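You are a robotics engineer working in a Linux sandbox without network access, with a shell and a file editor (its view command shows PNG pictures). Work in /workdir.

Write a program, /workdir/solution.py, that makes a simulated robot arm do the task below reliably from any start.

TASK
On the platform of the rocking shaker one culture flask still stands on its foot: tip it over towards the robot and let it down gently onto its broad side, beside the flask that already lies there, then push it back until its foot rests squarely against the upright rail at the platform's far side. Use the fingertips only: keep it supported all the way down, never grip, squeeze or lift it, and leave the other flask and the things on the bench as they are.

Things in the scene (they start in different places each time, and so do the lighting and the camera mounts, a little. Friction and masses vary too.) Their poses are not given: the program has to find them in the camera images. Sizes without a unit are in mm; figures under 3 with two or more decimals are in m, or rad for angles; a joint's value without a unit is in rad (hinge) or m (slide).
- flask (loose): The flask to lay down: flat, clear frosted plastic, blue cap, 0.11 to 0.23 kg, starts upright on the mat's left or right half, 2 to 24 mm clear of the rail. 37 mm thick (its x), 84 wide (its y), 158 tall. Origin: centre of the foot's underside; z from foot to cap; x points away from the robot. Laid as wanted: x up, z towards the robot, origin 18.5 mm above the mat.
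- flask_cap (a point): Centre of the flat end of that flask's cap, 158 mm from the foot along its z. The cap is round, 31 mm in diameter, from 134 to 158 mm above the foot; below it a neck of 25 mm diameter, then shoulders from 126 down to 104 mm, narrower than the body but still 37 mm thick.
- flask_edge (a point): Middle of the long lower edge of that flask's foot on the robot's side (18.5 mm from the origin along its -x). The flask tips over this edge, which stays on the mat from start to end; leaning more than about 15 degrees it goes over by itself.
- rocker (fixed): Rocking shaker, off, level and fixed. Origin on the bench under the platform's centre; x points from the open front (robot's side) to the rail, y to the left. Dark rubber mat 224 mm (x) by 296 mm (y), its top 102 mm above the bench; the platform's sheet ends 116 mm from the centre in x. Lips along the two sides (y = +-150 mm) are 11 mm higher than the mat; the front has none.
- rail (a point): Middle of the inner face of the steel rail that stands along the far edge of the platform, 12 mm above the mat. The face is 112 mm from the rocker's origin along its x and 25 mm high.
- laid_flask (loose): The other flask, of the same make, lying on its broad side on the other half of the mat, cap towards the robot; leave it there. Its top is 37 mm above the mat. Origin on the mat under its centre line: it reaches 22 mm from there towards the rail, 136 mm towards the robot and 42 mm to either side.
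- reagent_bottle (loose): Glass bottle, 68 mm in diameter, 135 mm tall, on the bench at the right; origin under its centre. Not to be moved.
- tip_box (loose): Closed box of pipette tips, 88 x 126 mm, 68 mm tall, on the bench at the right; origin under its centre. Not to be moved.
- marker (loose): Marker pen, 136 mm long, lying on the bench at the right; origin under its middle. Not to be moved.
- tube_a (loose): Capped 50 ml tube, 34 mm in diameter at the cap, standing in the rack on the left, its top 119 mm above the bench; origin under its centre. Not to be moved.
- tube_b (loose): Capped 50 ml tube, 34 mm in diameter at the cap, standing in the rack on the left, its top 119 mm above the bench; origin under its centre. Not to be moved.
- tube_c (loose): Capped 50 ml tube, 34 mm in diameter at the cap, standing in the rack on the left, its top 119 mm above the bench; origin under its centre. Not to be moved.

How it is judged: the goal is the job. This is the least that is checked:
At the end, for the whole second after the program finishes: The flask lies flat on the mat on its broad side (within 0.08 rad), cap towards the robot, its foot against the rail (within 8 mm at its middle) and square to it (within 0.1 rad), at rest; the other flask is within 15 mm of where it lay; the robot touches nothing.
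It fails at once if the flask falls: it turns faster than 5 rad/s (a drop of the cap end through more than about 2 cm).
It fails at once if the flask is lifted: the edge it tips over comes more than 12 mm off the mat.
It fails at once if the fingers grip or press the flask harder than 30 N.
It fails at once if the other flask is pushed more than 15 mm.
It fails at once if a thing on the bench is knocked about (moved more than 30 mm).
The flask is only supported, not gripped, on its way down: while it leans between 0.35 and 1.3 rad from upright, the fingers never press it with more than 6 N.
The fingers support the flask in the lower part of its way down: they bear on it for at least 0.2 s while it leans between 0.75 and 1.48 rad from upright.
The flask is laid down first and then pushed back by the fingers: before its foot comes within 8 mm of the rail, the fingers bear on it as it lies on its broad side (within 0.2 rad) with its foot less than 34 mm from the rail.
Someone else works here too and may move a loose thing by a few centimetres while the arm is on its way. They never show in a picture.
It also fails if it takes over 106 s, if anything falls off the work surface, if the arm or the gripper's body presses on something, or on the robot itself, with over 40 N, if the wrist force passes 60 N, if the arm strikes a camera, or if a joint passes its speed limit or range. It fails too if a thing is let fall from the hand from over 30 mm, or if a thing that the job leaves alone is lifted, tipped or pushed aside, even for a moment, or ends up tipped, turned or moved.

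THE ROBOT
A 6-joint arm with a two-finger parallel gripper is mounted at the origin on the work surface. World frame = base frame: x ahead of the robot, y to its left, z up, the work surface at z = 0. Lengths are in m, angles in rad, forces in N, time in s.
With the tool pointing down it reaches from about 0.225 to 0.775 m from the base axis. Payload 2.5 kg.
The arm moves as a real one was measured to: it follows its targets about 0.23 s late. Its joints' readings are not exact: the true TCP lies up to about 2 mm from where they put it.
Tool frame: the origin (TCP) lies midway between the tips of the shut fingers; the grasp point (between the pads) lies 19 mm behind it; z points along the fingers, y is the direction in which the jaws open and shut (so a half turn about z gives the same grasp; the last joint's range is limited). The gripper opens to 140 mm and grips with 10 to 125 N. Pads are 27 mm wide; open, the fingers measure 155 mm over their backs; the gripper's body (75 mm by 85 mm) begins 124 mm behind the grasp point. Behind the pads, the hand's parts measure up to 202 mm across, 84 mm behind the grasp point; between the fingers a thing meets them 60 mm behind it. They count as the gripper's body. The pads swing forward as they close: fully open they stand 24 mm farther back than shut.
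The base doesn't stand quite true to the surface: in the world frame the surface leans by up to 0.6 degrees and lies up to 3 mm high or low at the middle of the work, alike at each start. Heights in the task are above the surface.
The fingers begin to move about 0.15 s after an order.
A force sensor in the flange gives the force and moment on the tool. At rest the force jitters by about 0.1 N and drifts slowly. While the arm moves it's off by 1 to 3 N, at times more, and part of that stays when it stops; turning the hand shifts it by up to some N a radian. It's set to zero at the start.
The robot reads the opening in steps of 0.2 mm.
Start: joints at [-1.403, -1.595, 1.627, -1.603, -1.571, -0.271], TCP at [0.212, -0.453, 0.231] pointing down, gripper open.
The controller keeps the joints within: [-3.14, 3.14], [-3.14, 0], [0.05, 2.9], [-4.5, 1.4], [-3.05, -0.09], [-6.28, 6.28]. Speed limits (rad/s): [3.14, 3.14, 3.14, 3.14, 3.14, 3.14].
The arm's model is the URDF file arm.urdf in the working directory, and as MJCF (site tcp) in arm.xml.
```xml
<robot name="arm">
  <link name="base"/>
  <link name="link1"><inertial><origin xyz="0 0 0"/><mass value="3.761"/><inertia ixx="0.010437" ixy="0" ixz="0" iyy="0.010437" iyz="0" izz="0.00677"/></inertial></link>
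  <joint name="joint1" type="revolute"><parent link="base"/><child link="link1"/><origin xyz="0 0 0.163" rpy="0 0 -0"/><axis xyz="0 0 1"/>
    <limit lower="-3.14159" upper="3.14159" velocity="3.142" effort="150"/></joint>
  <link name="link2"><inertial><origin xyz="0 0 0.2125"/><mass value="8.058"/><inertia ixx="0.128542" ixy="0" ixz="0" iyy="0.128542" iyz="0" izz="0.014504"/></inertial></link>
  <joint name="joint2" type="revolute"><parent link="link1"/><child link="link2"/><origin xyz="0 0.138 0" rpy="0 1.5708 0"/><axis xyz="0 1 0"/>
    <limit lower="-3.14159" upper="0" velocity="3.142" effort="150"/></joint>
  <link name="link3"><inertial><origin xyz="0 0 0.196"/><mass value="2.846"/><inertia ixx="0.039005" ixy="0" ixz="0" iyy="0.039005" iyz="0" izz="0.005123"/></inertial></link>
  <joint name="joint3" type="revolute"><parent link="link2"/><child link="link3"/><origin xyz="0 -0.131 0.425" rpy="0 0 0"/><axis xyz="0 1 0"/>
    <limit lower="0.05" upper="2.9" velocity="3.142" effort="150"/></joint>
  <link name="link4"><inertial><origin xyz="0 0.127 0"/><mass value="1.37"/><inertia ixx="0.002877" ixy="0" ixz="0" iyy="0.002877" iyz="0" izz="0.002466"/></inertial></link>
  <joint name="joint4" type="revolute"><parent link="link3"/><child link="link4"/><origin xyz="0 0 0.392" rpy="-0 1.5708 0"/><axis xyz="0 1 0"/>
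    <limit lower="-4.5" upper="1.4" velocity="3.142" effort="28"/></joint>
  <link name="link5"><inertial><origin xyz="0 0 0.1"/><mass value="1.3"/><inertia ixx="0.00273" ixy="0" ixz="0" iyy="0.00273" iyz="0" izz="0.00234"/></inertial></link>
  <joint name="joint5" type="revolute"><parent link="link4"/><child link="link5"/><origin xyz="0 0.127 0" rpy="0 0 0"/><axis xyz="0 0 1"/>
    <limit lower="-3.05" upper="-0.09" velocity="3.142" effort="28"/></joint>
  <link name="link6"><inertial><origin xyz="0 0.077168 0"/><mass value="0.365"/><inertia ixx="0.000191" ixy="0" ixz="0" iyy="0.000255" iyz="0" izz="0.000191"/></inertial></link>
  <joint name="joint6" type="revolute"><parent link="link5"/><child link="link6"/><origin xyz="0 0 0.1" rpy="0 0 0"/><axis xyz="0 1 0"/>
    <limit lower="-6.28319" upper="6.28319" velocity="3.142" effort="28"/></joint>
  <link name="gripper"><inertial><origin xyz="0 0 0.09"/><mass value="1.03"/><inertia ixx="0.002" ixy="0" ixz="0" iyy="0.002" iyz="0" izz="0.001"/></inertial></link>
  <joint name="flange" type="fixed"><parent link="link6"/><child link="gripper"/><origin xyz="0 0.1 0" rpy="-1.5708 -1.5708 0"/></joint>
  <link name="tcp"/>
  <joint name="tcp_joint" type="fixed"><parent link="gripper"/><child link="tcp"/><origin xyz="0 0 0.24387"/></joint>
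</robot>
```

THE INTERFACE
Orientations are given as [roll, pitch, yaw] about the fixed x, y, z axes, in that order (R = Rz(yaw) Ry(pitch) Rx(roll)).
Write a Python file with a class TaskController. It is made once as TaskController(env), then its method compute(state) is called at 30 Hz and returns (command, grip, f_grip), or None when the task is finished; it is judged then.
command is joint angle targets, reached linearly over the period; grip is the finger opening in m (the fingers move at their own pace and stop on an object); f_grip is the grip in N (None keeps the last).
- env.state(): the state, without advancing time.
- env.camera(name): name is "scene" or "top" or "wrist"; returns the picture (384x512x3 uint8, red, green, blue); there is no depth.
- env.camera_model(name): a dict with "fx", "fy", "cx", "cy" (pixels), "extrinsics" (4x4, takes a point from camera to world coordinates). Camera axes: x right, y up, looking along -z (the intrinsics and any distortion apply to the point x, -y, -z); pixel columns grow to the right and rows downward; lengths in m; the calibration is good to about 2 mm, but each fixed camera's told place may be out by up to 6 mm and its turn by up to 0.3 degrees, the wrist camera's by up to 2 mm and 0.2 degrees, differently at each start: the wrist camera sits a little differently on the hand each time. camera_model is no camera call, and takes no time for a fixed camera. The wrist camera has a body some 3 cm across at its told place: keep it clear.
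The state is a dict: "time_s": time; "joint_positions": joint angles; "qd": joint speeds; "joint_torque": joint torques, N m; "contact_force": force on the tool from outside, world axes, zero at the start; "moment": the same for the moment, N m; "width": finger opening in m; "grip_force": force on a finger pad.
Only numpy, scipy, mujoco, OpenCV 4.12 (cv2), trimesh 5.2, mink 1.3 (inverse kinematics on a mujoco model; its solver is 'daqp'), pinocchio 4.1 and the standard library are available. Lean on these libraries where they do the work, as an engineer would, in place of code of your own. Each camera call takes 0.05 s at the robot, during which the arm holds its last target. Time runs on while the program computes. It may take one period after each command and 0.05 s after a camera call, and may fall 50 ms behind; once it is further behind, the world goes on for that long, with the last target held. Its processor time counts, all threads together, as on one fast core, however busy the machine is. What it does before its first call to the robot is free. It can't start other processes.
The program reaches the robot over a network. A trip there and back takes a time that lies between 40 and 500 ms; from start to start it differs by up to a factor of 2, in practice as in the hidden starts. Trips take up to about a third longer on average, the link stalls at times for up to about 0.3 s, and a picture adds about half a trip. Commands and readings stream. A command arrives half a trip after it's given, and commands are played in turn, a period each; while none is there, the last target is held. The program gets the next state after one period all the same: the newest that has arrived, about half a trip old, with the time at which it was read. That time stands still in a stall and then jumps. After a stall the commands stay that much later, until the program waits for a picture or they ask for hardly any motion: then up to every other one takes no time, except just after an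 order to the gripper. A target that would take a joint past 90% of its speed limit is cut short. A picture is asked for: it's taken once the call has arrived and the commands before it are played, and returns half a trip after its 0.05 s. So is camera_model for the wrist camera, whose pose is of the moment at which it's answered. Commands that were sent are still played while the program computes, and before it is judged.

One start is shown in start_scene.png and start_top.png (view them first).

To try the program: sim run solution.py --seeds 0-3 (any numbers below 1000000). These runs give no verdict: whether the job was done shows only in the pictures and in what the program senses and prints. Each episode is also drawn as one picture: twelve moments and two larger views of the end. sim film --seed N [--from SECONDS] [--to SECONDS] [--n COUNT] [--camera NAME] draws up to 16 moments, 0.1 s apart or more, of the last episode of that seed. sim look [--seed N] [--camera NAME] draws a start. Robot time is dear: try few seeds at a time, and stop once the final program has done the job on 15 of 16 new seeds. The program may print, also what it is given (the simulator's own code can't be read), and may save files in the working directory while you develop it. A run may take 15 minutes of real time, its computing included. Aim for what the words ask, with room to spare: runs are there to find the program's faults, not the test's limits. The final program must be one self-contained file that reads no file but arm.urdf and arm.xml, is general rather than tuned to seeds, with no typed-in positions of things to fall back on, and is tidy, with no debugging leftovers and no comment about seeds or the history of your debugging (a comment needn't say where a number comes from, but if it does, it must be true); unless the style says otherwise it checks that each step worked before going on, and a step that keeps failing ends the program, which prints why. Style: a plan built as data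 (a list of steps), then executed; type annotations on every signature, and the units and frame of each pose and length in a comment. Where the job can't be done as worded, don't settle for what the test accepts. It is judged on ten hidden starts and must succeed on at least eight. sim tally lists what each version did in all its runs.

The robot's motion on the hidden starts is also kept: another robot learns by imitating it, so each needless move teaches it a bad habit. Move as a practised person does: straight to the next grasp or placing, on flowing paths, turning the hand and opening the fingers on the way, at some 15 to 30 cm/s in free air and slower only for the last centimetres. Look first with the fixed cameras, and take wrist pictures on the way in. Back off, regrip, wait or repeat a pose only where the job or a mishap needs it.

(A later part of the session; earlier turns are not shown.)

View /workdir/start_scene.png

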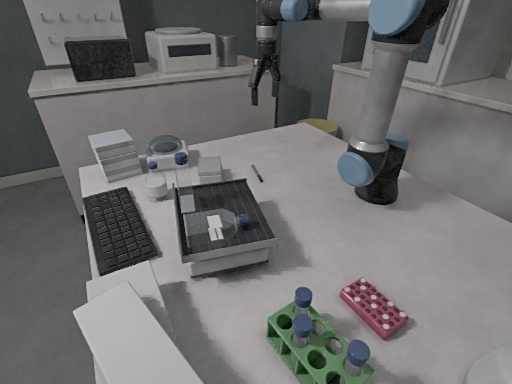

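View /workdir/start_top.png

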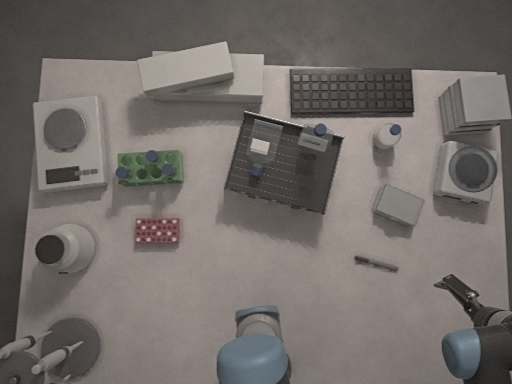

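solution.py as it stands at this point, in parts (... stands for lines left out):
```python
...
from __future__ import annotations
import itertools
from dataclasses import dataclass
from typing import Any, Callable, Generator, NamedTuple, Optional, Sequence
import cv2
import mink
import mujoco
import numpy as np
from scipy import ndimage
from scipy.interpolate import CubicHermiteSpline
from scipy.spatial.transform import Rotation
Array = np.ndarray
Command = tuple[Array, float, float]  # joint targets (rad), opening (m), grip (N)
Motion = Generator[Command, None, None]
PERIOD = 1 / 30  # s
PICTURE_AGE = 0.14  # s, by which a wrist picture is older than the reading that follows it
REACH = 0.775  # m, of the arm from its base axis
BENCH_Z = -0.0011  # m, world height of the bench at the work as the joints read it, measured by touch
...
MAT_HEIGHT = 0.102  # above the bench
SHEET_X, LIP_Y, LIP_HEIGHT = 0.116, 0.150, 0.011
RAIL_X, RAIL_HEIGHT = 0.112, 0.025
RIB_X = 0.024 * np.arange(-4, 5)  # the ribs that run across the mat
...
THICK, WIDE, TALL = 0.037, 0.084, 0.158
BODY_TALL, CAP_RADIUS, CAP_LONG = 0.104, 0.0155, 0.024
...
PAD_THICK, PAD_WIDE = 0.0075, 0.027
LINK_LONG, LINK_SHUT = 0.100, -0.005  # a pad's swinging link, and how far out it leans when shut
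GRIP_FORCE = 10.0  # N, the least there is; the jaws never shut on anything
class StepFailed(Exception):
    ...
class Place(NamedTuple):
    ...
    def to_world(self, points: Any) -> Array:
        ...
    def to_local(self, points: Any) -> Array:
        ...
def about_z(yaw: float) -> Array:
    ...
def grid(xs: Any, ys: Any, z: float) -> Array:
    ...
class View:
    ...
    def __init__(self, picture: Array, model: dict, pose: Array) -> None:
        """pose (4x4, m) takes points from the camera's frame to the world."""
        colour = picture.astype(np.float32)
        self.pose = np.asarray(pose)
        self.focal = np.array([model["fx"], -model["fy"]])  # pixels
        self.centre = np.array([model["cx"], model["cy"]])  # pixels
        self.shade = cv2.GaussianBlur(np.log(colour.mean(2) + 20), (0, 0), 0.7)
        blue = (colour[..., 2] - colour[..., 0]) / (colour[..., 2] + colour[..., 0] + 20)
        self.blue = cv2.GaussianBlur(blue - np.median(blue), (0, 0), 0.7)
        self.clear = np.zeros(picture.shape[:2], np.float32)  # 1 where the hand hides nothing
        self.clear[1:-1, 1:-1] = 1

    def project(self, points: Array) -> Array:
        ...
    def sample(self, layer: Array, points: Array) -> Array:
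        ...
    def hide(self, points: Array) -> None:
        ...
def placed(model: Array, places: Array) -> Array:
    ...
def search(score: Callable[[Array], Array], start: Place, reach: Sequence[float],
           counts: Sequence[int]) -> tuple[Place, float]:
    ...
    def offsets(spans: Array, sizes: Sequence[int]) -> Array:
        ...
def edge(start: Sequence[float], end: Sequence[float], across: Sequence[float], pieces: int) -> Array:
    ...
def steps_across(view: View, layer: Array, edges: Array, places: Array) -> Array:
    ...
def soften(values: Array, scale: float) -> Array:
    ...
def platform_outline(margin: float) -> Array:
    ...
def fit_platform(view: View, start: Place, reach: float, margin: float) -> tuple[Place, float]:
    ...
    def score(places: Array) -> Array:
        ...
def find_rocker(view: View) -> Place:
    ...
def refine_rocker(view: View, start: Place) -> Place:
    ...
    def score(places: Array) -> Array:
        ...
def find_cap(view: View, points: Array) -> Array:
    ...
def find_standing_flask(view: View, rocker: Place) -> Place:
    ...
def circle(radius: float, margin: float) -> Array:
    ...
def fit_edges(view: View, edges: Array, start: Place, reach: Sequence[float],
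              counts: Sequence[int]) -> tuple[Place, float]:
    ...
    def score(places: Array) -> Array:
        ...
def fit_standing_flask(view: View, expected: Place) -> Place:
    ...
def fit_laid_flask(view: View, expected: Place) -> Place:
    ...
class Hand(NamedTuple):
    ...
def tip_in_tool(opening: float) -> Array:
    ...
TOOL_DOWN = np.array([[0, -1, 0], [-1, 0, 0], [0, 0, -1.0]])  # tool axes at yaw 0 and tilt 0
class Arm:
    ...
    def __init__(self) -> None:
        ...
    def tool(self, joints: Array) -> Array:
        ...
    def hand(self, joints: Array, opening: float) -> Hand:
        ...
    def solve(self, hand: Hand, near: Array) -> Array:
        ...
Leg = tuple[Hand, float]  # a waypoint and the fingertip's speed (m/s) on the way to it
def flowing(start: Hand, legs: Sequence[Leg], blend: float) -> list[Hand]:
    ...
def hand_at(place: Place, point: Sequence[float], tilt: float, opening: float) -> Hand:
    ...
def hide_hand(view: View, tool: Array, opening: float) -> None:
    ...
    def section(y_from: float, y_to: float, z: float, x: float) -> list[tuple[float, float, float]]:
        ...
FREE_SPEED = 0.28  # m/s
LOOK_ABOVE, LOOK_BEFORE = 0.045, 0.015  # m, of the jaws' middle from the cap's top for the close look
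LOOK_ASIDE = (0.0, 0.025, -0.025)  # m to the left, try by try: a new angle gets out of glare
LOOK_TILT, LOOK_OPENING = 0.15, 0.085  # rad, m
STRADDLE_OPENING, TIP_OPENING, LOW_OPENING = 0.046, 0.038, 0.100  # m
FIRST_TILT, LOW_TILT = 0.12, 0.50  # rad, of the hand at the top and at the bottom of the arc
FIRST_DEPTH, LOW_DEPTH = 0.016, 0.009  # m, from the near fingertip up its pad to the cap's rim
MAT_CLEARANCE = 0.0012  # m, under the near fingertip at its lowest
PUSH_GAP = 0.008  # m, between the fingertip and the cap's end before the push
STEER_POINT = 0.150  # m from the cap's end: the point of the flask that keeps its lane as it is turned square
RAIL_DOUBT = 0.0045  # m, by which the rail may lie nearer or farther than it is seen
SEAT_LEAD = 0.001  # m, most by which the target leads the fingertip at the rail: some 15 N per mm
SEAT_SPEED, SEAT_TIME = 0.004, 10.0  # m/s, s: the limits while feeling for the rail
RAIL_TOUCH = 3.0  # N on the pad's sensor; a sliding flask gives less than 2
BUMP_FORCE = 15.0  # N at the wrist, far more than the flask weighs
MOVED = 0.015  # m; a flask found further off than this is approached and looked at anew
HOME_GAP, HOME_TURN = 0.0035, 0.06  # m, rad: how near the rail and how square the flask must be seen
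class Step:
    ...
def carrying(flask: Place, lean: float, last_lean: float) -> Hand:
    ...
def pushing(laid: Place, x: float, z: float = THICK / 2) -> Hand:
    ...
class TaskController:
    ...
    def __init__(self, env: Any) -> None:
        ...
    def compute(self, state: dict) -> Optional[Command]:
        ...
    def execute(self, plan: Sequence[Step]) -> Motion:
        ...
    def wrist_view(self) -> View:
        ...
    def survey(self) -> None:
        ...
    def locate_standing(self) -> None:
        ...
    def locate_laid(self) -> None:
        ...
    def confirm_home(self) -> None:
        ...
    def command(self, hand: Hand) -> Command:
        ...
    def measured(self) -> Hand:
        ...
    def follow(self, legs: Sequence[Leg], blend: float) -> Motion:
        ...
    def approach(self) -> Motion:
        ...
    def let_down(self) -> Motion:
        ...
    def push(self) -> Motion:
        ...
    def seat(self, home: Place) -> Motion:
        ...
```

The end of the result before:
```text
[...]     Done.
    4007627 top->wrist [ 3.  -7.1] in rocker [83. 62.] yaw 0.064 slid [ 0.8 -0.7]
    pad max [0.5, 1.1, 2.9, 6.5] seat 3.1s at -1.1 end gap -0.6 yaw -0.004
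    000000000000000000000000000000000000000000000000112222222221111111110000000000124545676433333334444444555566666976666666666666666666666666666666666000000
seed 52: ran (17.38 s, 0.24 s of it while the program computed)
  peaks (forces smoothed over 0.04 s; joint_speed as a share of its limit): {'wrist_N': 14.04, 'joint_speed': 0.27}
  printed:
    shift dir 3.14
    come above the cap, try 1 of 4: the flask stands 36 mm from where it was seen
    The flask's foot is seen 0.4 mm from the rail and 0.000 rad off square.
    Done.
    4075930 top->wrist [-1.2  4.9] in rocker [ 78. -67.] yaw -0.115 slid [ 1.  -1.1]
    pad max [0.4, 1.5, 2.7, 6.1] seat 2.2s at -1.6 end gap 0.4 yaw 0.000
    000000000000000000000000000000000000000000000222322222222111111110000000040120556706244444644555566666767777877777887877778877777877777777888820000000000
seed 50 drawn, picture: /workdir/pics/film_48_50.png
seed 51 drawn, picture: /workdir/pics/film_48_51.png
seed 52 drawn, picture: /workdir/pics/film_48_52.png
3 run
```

```bash
cd /workdir; cat solution.py > exp.py; cat >> exp.py <<'E'

Base=TaskController
class TaskController(Base):
    first=True
    def seat(s,h):
        if s.first:
            s.first=False; yield from map(s.command,[s.hand]*20)
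        else: yield from super().seat(h)
E
sim run exp.py --seeds 53; sed -i 's/# 1 where the hand hides nothing/# 1 where nothing hides the scene/' solution.py;  sim run solution.py --seeds 1000-1007
```

```text
seed 53: ran (19.31 s, 0.07 s of it while the program computed)
  peaks (forces smoothed over 0.04 s; joint_speed as a share of its limit): {'wrist_N': 15.57, 'joint_speed': 0.22}
  printed:
    The flask's foot is seen 3.2 mm from the rail and -0.008 rad off square.
    push the flask to the rail, try 1 of 3: the rail was not felt
    The flask's foot is seen 0.2 mm from the rail and -0.004 rad off square.
    Done.
seed 53 drawn, picture: /workdir/pics/film_49_53.png
1 run
seed 1000: ran (15.73 s, 0.14 s of it while the program computed)
  peaks (forces smoothed over 0.04 s; joint_speed as a share of its limit): {'wrist_N': 14.52, 'joint_speed': 0.25}
  printed:
    The flask's foot is seen 0.3 mm from the rail and -0.001 rad off square.
    Done.
seed 1001: ran (17.46 s, 0.1 s of it while the program computed)
  peaks (forces smoothed over 0.04 s; joint_speed as a share of its limit): {'wrist_N': 13.43, 'joint_speed': 0.2}
  printed:
    The flask's foot is seen 0.1 mm from the rail and 0.002 rad off square.
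    Done.
seed 1002: ran (17.25 s, 0.18 s of it while the program computed)
  peaks (forces smoothed over 0.04 s; joint_speed as a share of its limit): {'wrist_N': 14.58, 'joint_speed': 0.24}
  printed:
    The flask's foot is seen 1.1 mm from the rail and 0.033 rad off square.
    Done.
seed 1003: ran (15.92 s, 0.11 s of it while the program computed)
  peaks (forces smoothed over 0.04 s; joint_speed as a share of its limit): {'wrist_N': 14.6, 'joint_speed': 0.21}
  printed:
    The flask's foot is seen 0.8 mm from the rail and 0.003 rad off square.
    Done.
seed 1004: ran (17.34 s, 0.1 s of it while the program computed)
  peaks (forces smoothed over 0.04 s; joint_speed as a share of its limit): {'wrist_N': 15.94, 'joint_speed': 0.24}
  printed:
    The flask's foot is seen 0.4 mm from the rail and 0.002 rad off square.
    Done.
seed 1005: ran (15.71 s, 0.09 s of it while the program computed)
  peaks (forces smoothed over 0.04 s; joint_speed as a share of its limit): {'wrist_N': 13.15, 'joint_speed': 0.24}
  printed:
    The flask's foot is seen 1.0 mm from the rail and 0.031 rad off square.
    Done.
seed 1006: ran (16.1 s, 0.07 s of it while the program computed)
  peaks (forces smoothed over 0.04 s; joint_speed as a share of its limit): {'wrist_N': 15.7, 'joint_speed': 0.25}
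  printed:
    The flask's foot is seen -0.3 mm from the rail and 0.010 rad off square.
    Done.
seed 1007: ran (16.4 s, 0.12 s of it while the program computed)
  peaks (forces smoothed over 0.04 s; joint_speed as a share of its limit): {'wrist_N': 13.61, 'joint_speed': 0.26}
  printed:
    The flask's foot is seen 0.3 mm from the rail and 0.002 rad off square.
    Done.
seed 1000 drawn, picture: /workdir/pics/film_57_1000.png
seed 1001 drawn, picture: /workdir/pics/film_57_1001.png
seed 1002 drawn, picture: /workdir/pics/film_57_1002.png
seed 1003 drawn, picture: /workdir/pics/film_57_1003.png
seed 1004 drawn, picture: /workdir/pics/film_57_1004.png
seed 1005 drawn, picture: /workdir/pics/film_57_1005.png
seed 1006 drawn, picture: /workdir/pics/film_57_1006.png
seed 1007 drawn, picture: /workdir/pics/film_57_1007.png
8 run
```

```bash
cd /workdir; sim run solution.py --seeds 1008-1015 | grep -v drawn; python - <<'E'
import cv2,glob,numpy as np
ims=[cv2.imread(glob.glob(f'pics/film_*_{s}.png')[0]) for s in range(1000,1016)]
c=[i[675+90:675+330,150:450] for i in ims]
cv2.imwrite('/tmp/a.png',cv2.resize(np.vstack([np.hstack(c[i:i+4]) for i in range(0,16,4)]),None,fx=1.6,fy=1.6,interpolation=cv2.INTER_CUBIC))
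c=[i[675+40:675+340,680:1160] for i in ims]
cv2.imwrite('/tmp/b.png',np.vstack([np.hstack(c[i:i+4]) for i in range(0,16,4)]))
E
sim film --seed 1002 --from 4.8 --to 11 --n 16 --camera wrist
```

View /tmp/a.png

View /tmp/b.png

```text
seed 1008: ran (16.79 s, 0.12 s of it while the program computed)
  peaks (forces smoothed over 0.04 s; joint_speed as a share of its limit): {'wrist_N': 15.37, 'joint_speed': 0.22}
  printed:
    The flask's foot is seen 1.6 mm from the rail and 0.008 rad off square.
    Done.
seed 1009: ran (16.13 s, 0.11 s of it while the program computed)
  peaks (forces smoothed over 0.04 s; joint_speed as a share of its limit): {'wrist_N': 14.88, 'joint_speed': 0.25}
  printed:
    The flask's foot is seen -0.8 mm from the rail and 0.002 rad off square.
    Done.
seed 1010: ran (16.45 s, 0.1 s of it while the program computed)
  peaks (forces smoothed over 0.04 s; joint_speed as a share of its limit): {'wrist_N': 14.9, 'joint_speed': 0.22}
  printed:
    The flask's foot is seen -0.8 mm from the rail and -0.004 rad off square.
    Done.
seed 1011: ran (16.68 s, 0.14 s of it while the program computed)
  peaks (forces smoothed over 0.04 s; joint_speed as a share of its limit): {'wrist_N': 13.94, 'joint_speed': 0.26}
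  printed:
    The flask's foot is seen -0.5 mm from the rail and -0.005 rad off square.
    Done.
seed 1012: ran (15.63 s, 0.19 s of it while the program computed)
  peaks (forces smoothed over 0.04 s; joint_speed as a share of its limit): {'wrist_N': 13.79, 'joint_speed': 0.22}
  printed:
    The flask's foot is seen -0.4 mm from the rail and 0.001 rad off square.
    Done.
seed 1013: ran (15.57 s, 0.17 s of it while the program computed)
  peaks (forces smoothed over 0.04 s; joint_speed as a share of its limit): {'wrist_N': 13.86, 'joint_speed': 0.23}
  printed:
    The flask's foot is seen 1.6 mm from the rail and -0.024 rad off square.
    Done.
seed 1014: ran (16.9 s, 0.13 s of it while the program computed)
  peaks (forces smoothed over 0.04 s; joint_speed as a share of its limit): {'wrist_N': 15.9, 'joint_speed': 0.21}
  printed:
    The flask's foot is seen 1.4 mm from the rail and -0.002 rad off square.
    Done.
seed 1015: ran (16.65 s, 0.27 s of it while the program computed)
  peaks (forces smoothed over 0.04 s; joint_speed as a share of its limit): {'wrist_N': 15.63, 'joint_speed': 0.26}
  printed:
    The flask's foot is seen 1.7 mm from the rail and -0.009 rad off square.
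    Done.
8 run
picture: /workdir/pics/part_1_1002.png
```

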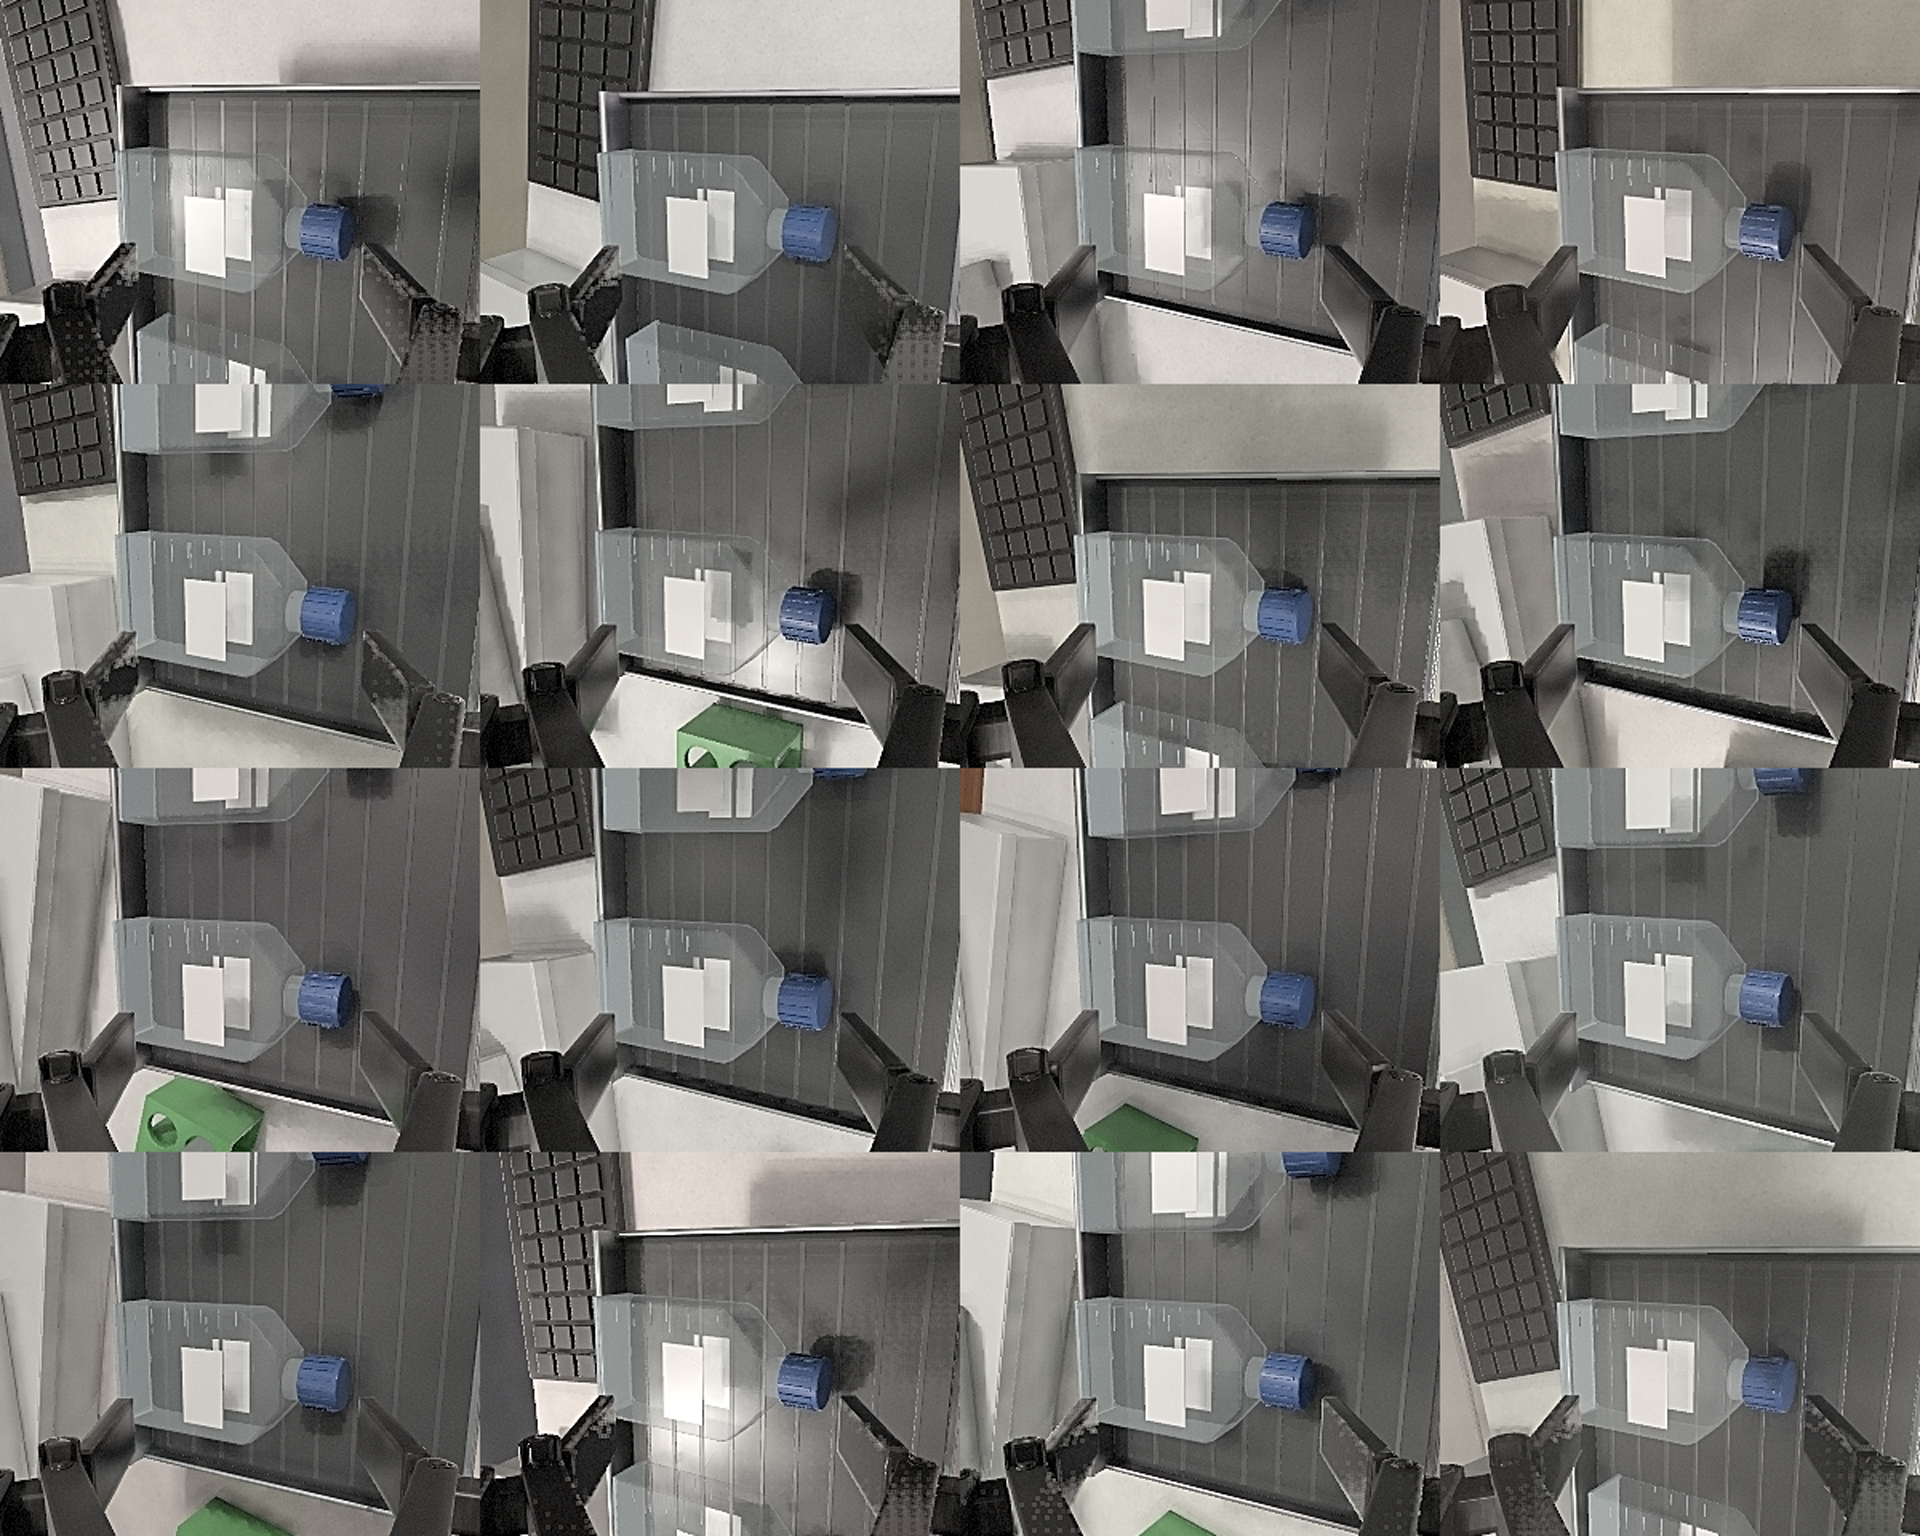

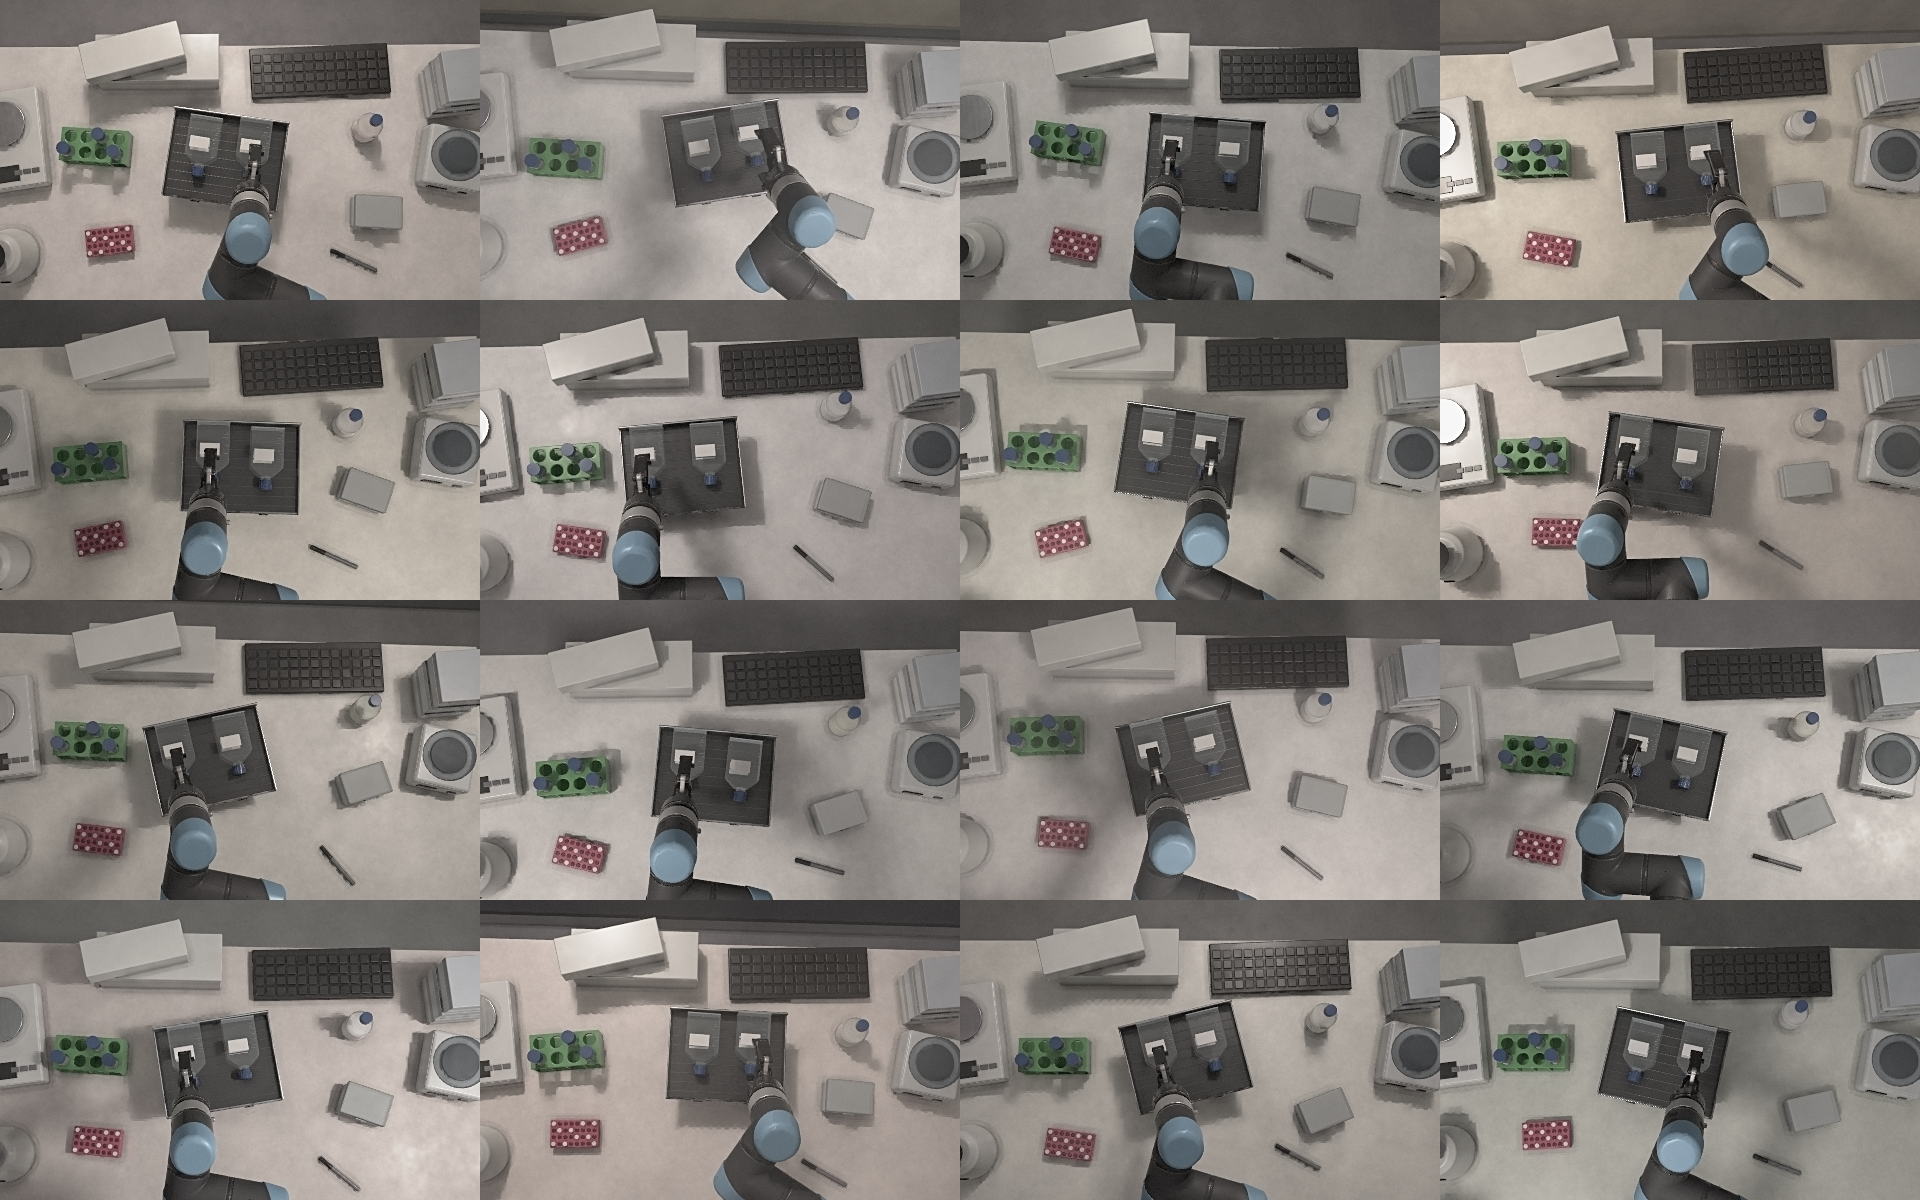

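View /workdir/pics/part_1_1002.png

```bash
cd /workdir; sim tally solution.py; mkdir -p dev; mv t*.py mont.py lib0.py hover.py capture.py exp.py exp1.txt dev.txt tops data dev/; ls; grep -n "print\|seed" solution.py
```

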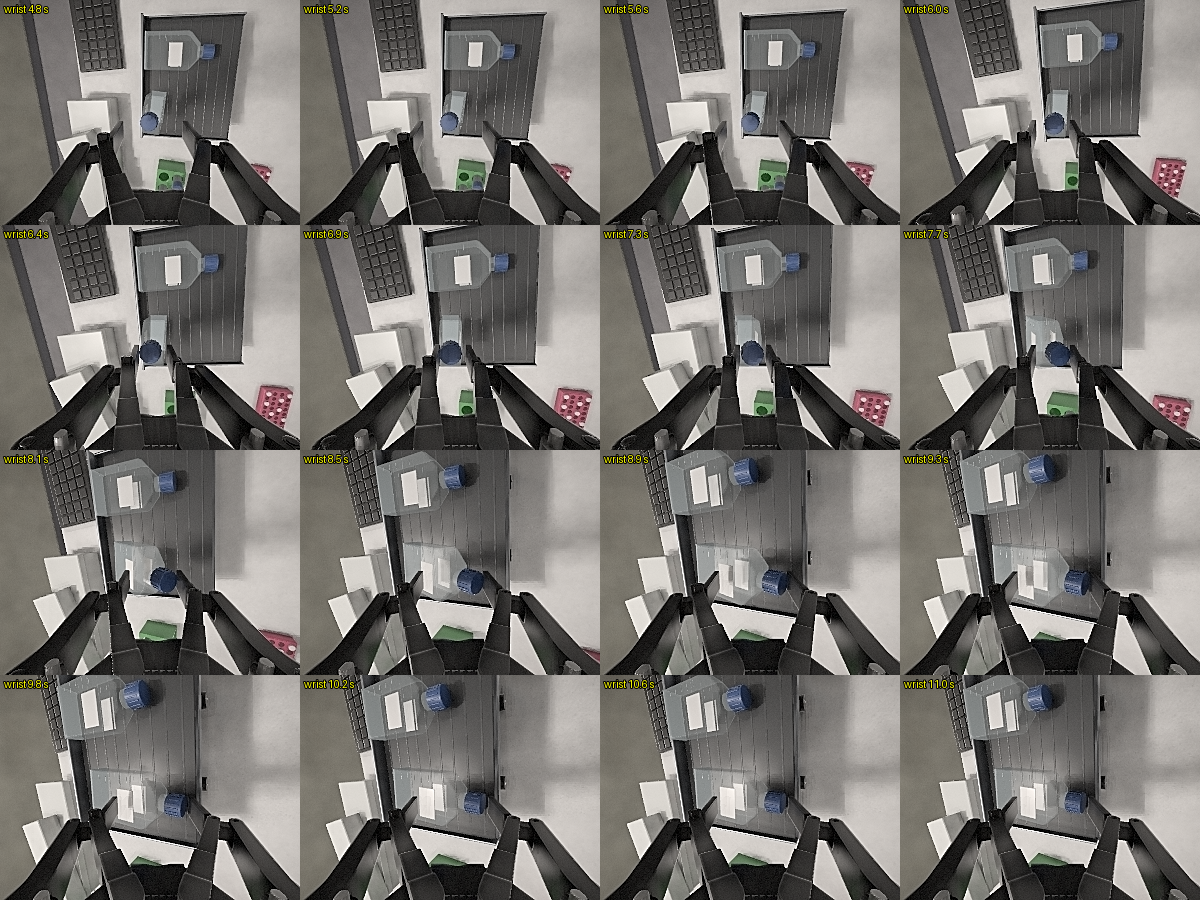

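```text
version 1, capture.py: 2 runs, on seeds 0-1; peak wrist force 0 N, highest fall 0 mm, largest shift of a thing to be left alone 0 mm
version 2, capture.py: 14 runs, on seeds 2-15; peak wrist force 0 N, highest fall 0 mm, largest shift of a thing to be left alone 0 mm
version 3, hover.py: 2 runs, on seeds 2-3; peak wrist force 1 N, highest fall 0 mm, largest shift of a thing to be left alone 0 mm
version 4, exp.py: 2 runs, on seeds 2-3; peak wrist force 33 N, highest fall 0 mm, largest shift of a thing to be left alone 0 mm
version 5, exp.py: 8 runs, on seeds 6-13; peak wrist force 12 N, highest fall 0 mm, largest shift of a thing to be left alone 0 mm
version 6, exp.py: 4 runs, on seeds 20-23; peak wrist force 15 N, highest fall 0 mm, largest shift of a thing to be left alone 0 mm
version 7, exp.py: 5 runs, on seeds 30-34; peak wrist force 16 N, highest fall 0 mm, largest shift of a thing to be left alone 0 mm
version 8, exp.py: 8 runs, on seeds 40-47; peak wrist force 15 N, highest fall 0 mm, largest shift of a thing to be left alone 0 mm
version 9, exp.py: 3 runs, on seeds 50-52; peak wrist force 15 N, highest fall 0 mm, largest shift of a thing to be left alone 0 mm
version 10, exp.py: 1 runs, on seeds 53; peak wrist force 16 N, highest fall 0 mm, largest shift of a thing to be left alone 0 mm
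version 11, solution.py as it stands: 16 runs, on seeds 1000-1015; peak wrist force 16 N, highest fall 0 mm, largest shift of a thing to be left alone 0 mm
arm.urdf
arm.xml
dev
pics
solution.py
start_scene.png
start_top.png
462:                    print(f"{step.name}, try {attempt} of {step.tries}: {reason}")
464:                print(f"Stopped: could not {step.name}.")
466:        print("Done.")
508:        print(f"The flask's foot is seen {gap * 1000:.1f} mm from the rail and {turn:.3f} rad off square.")
```

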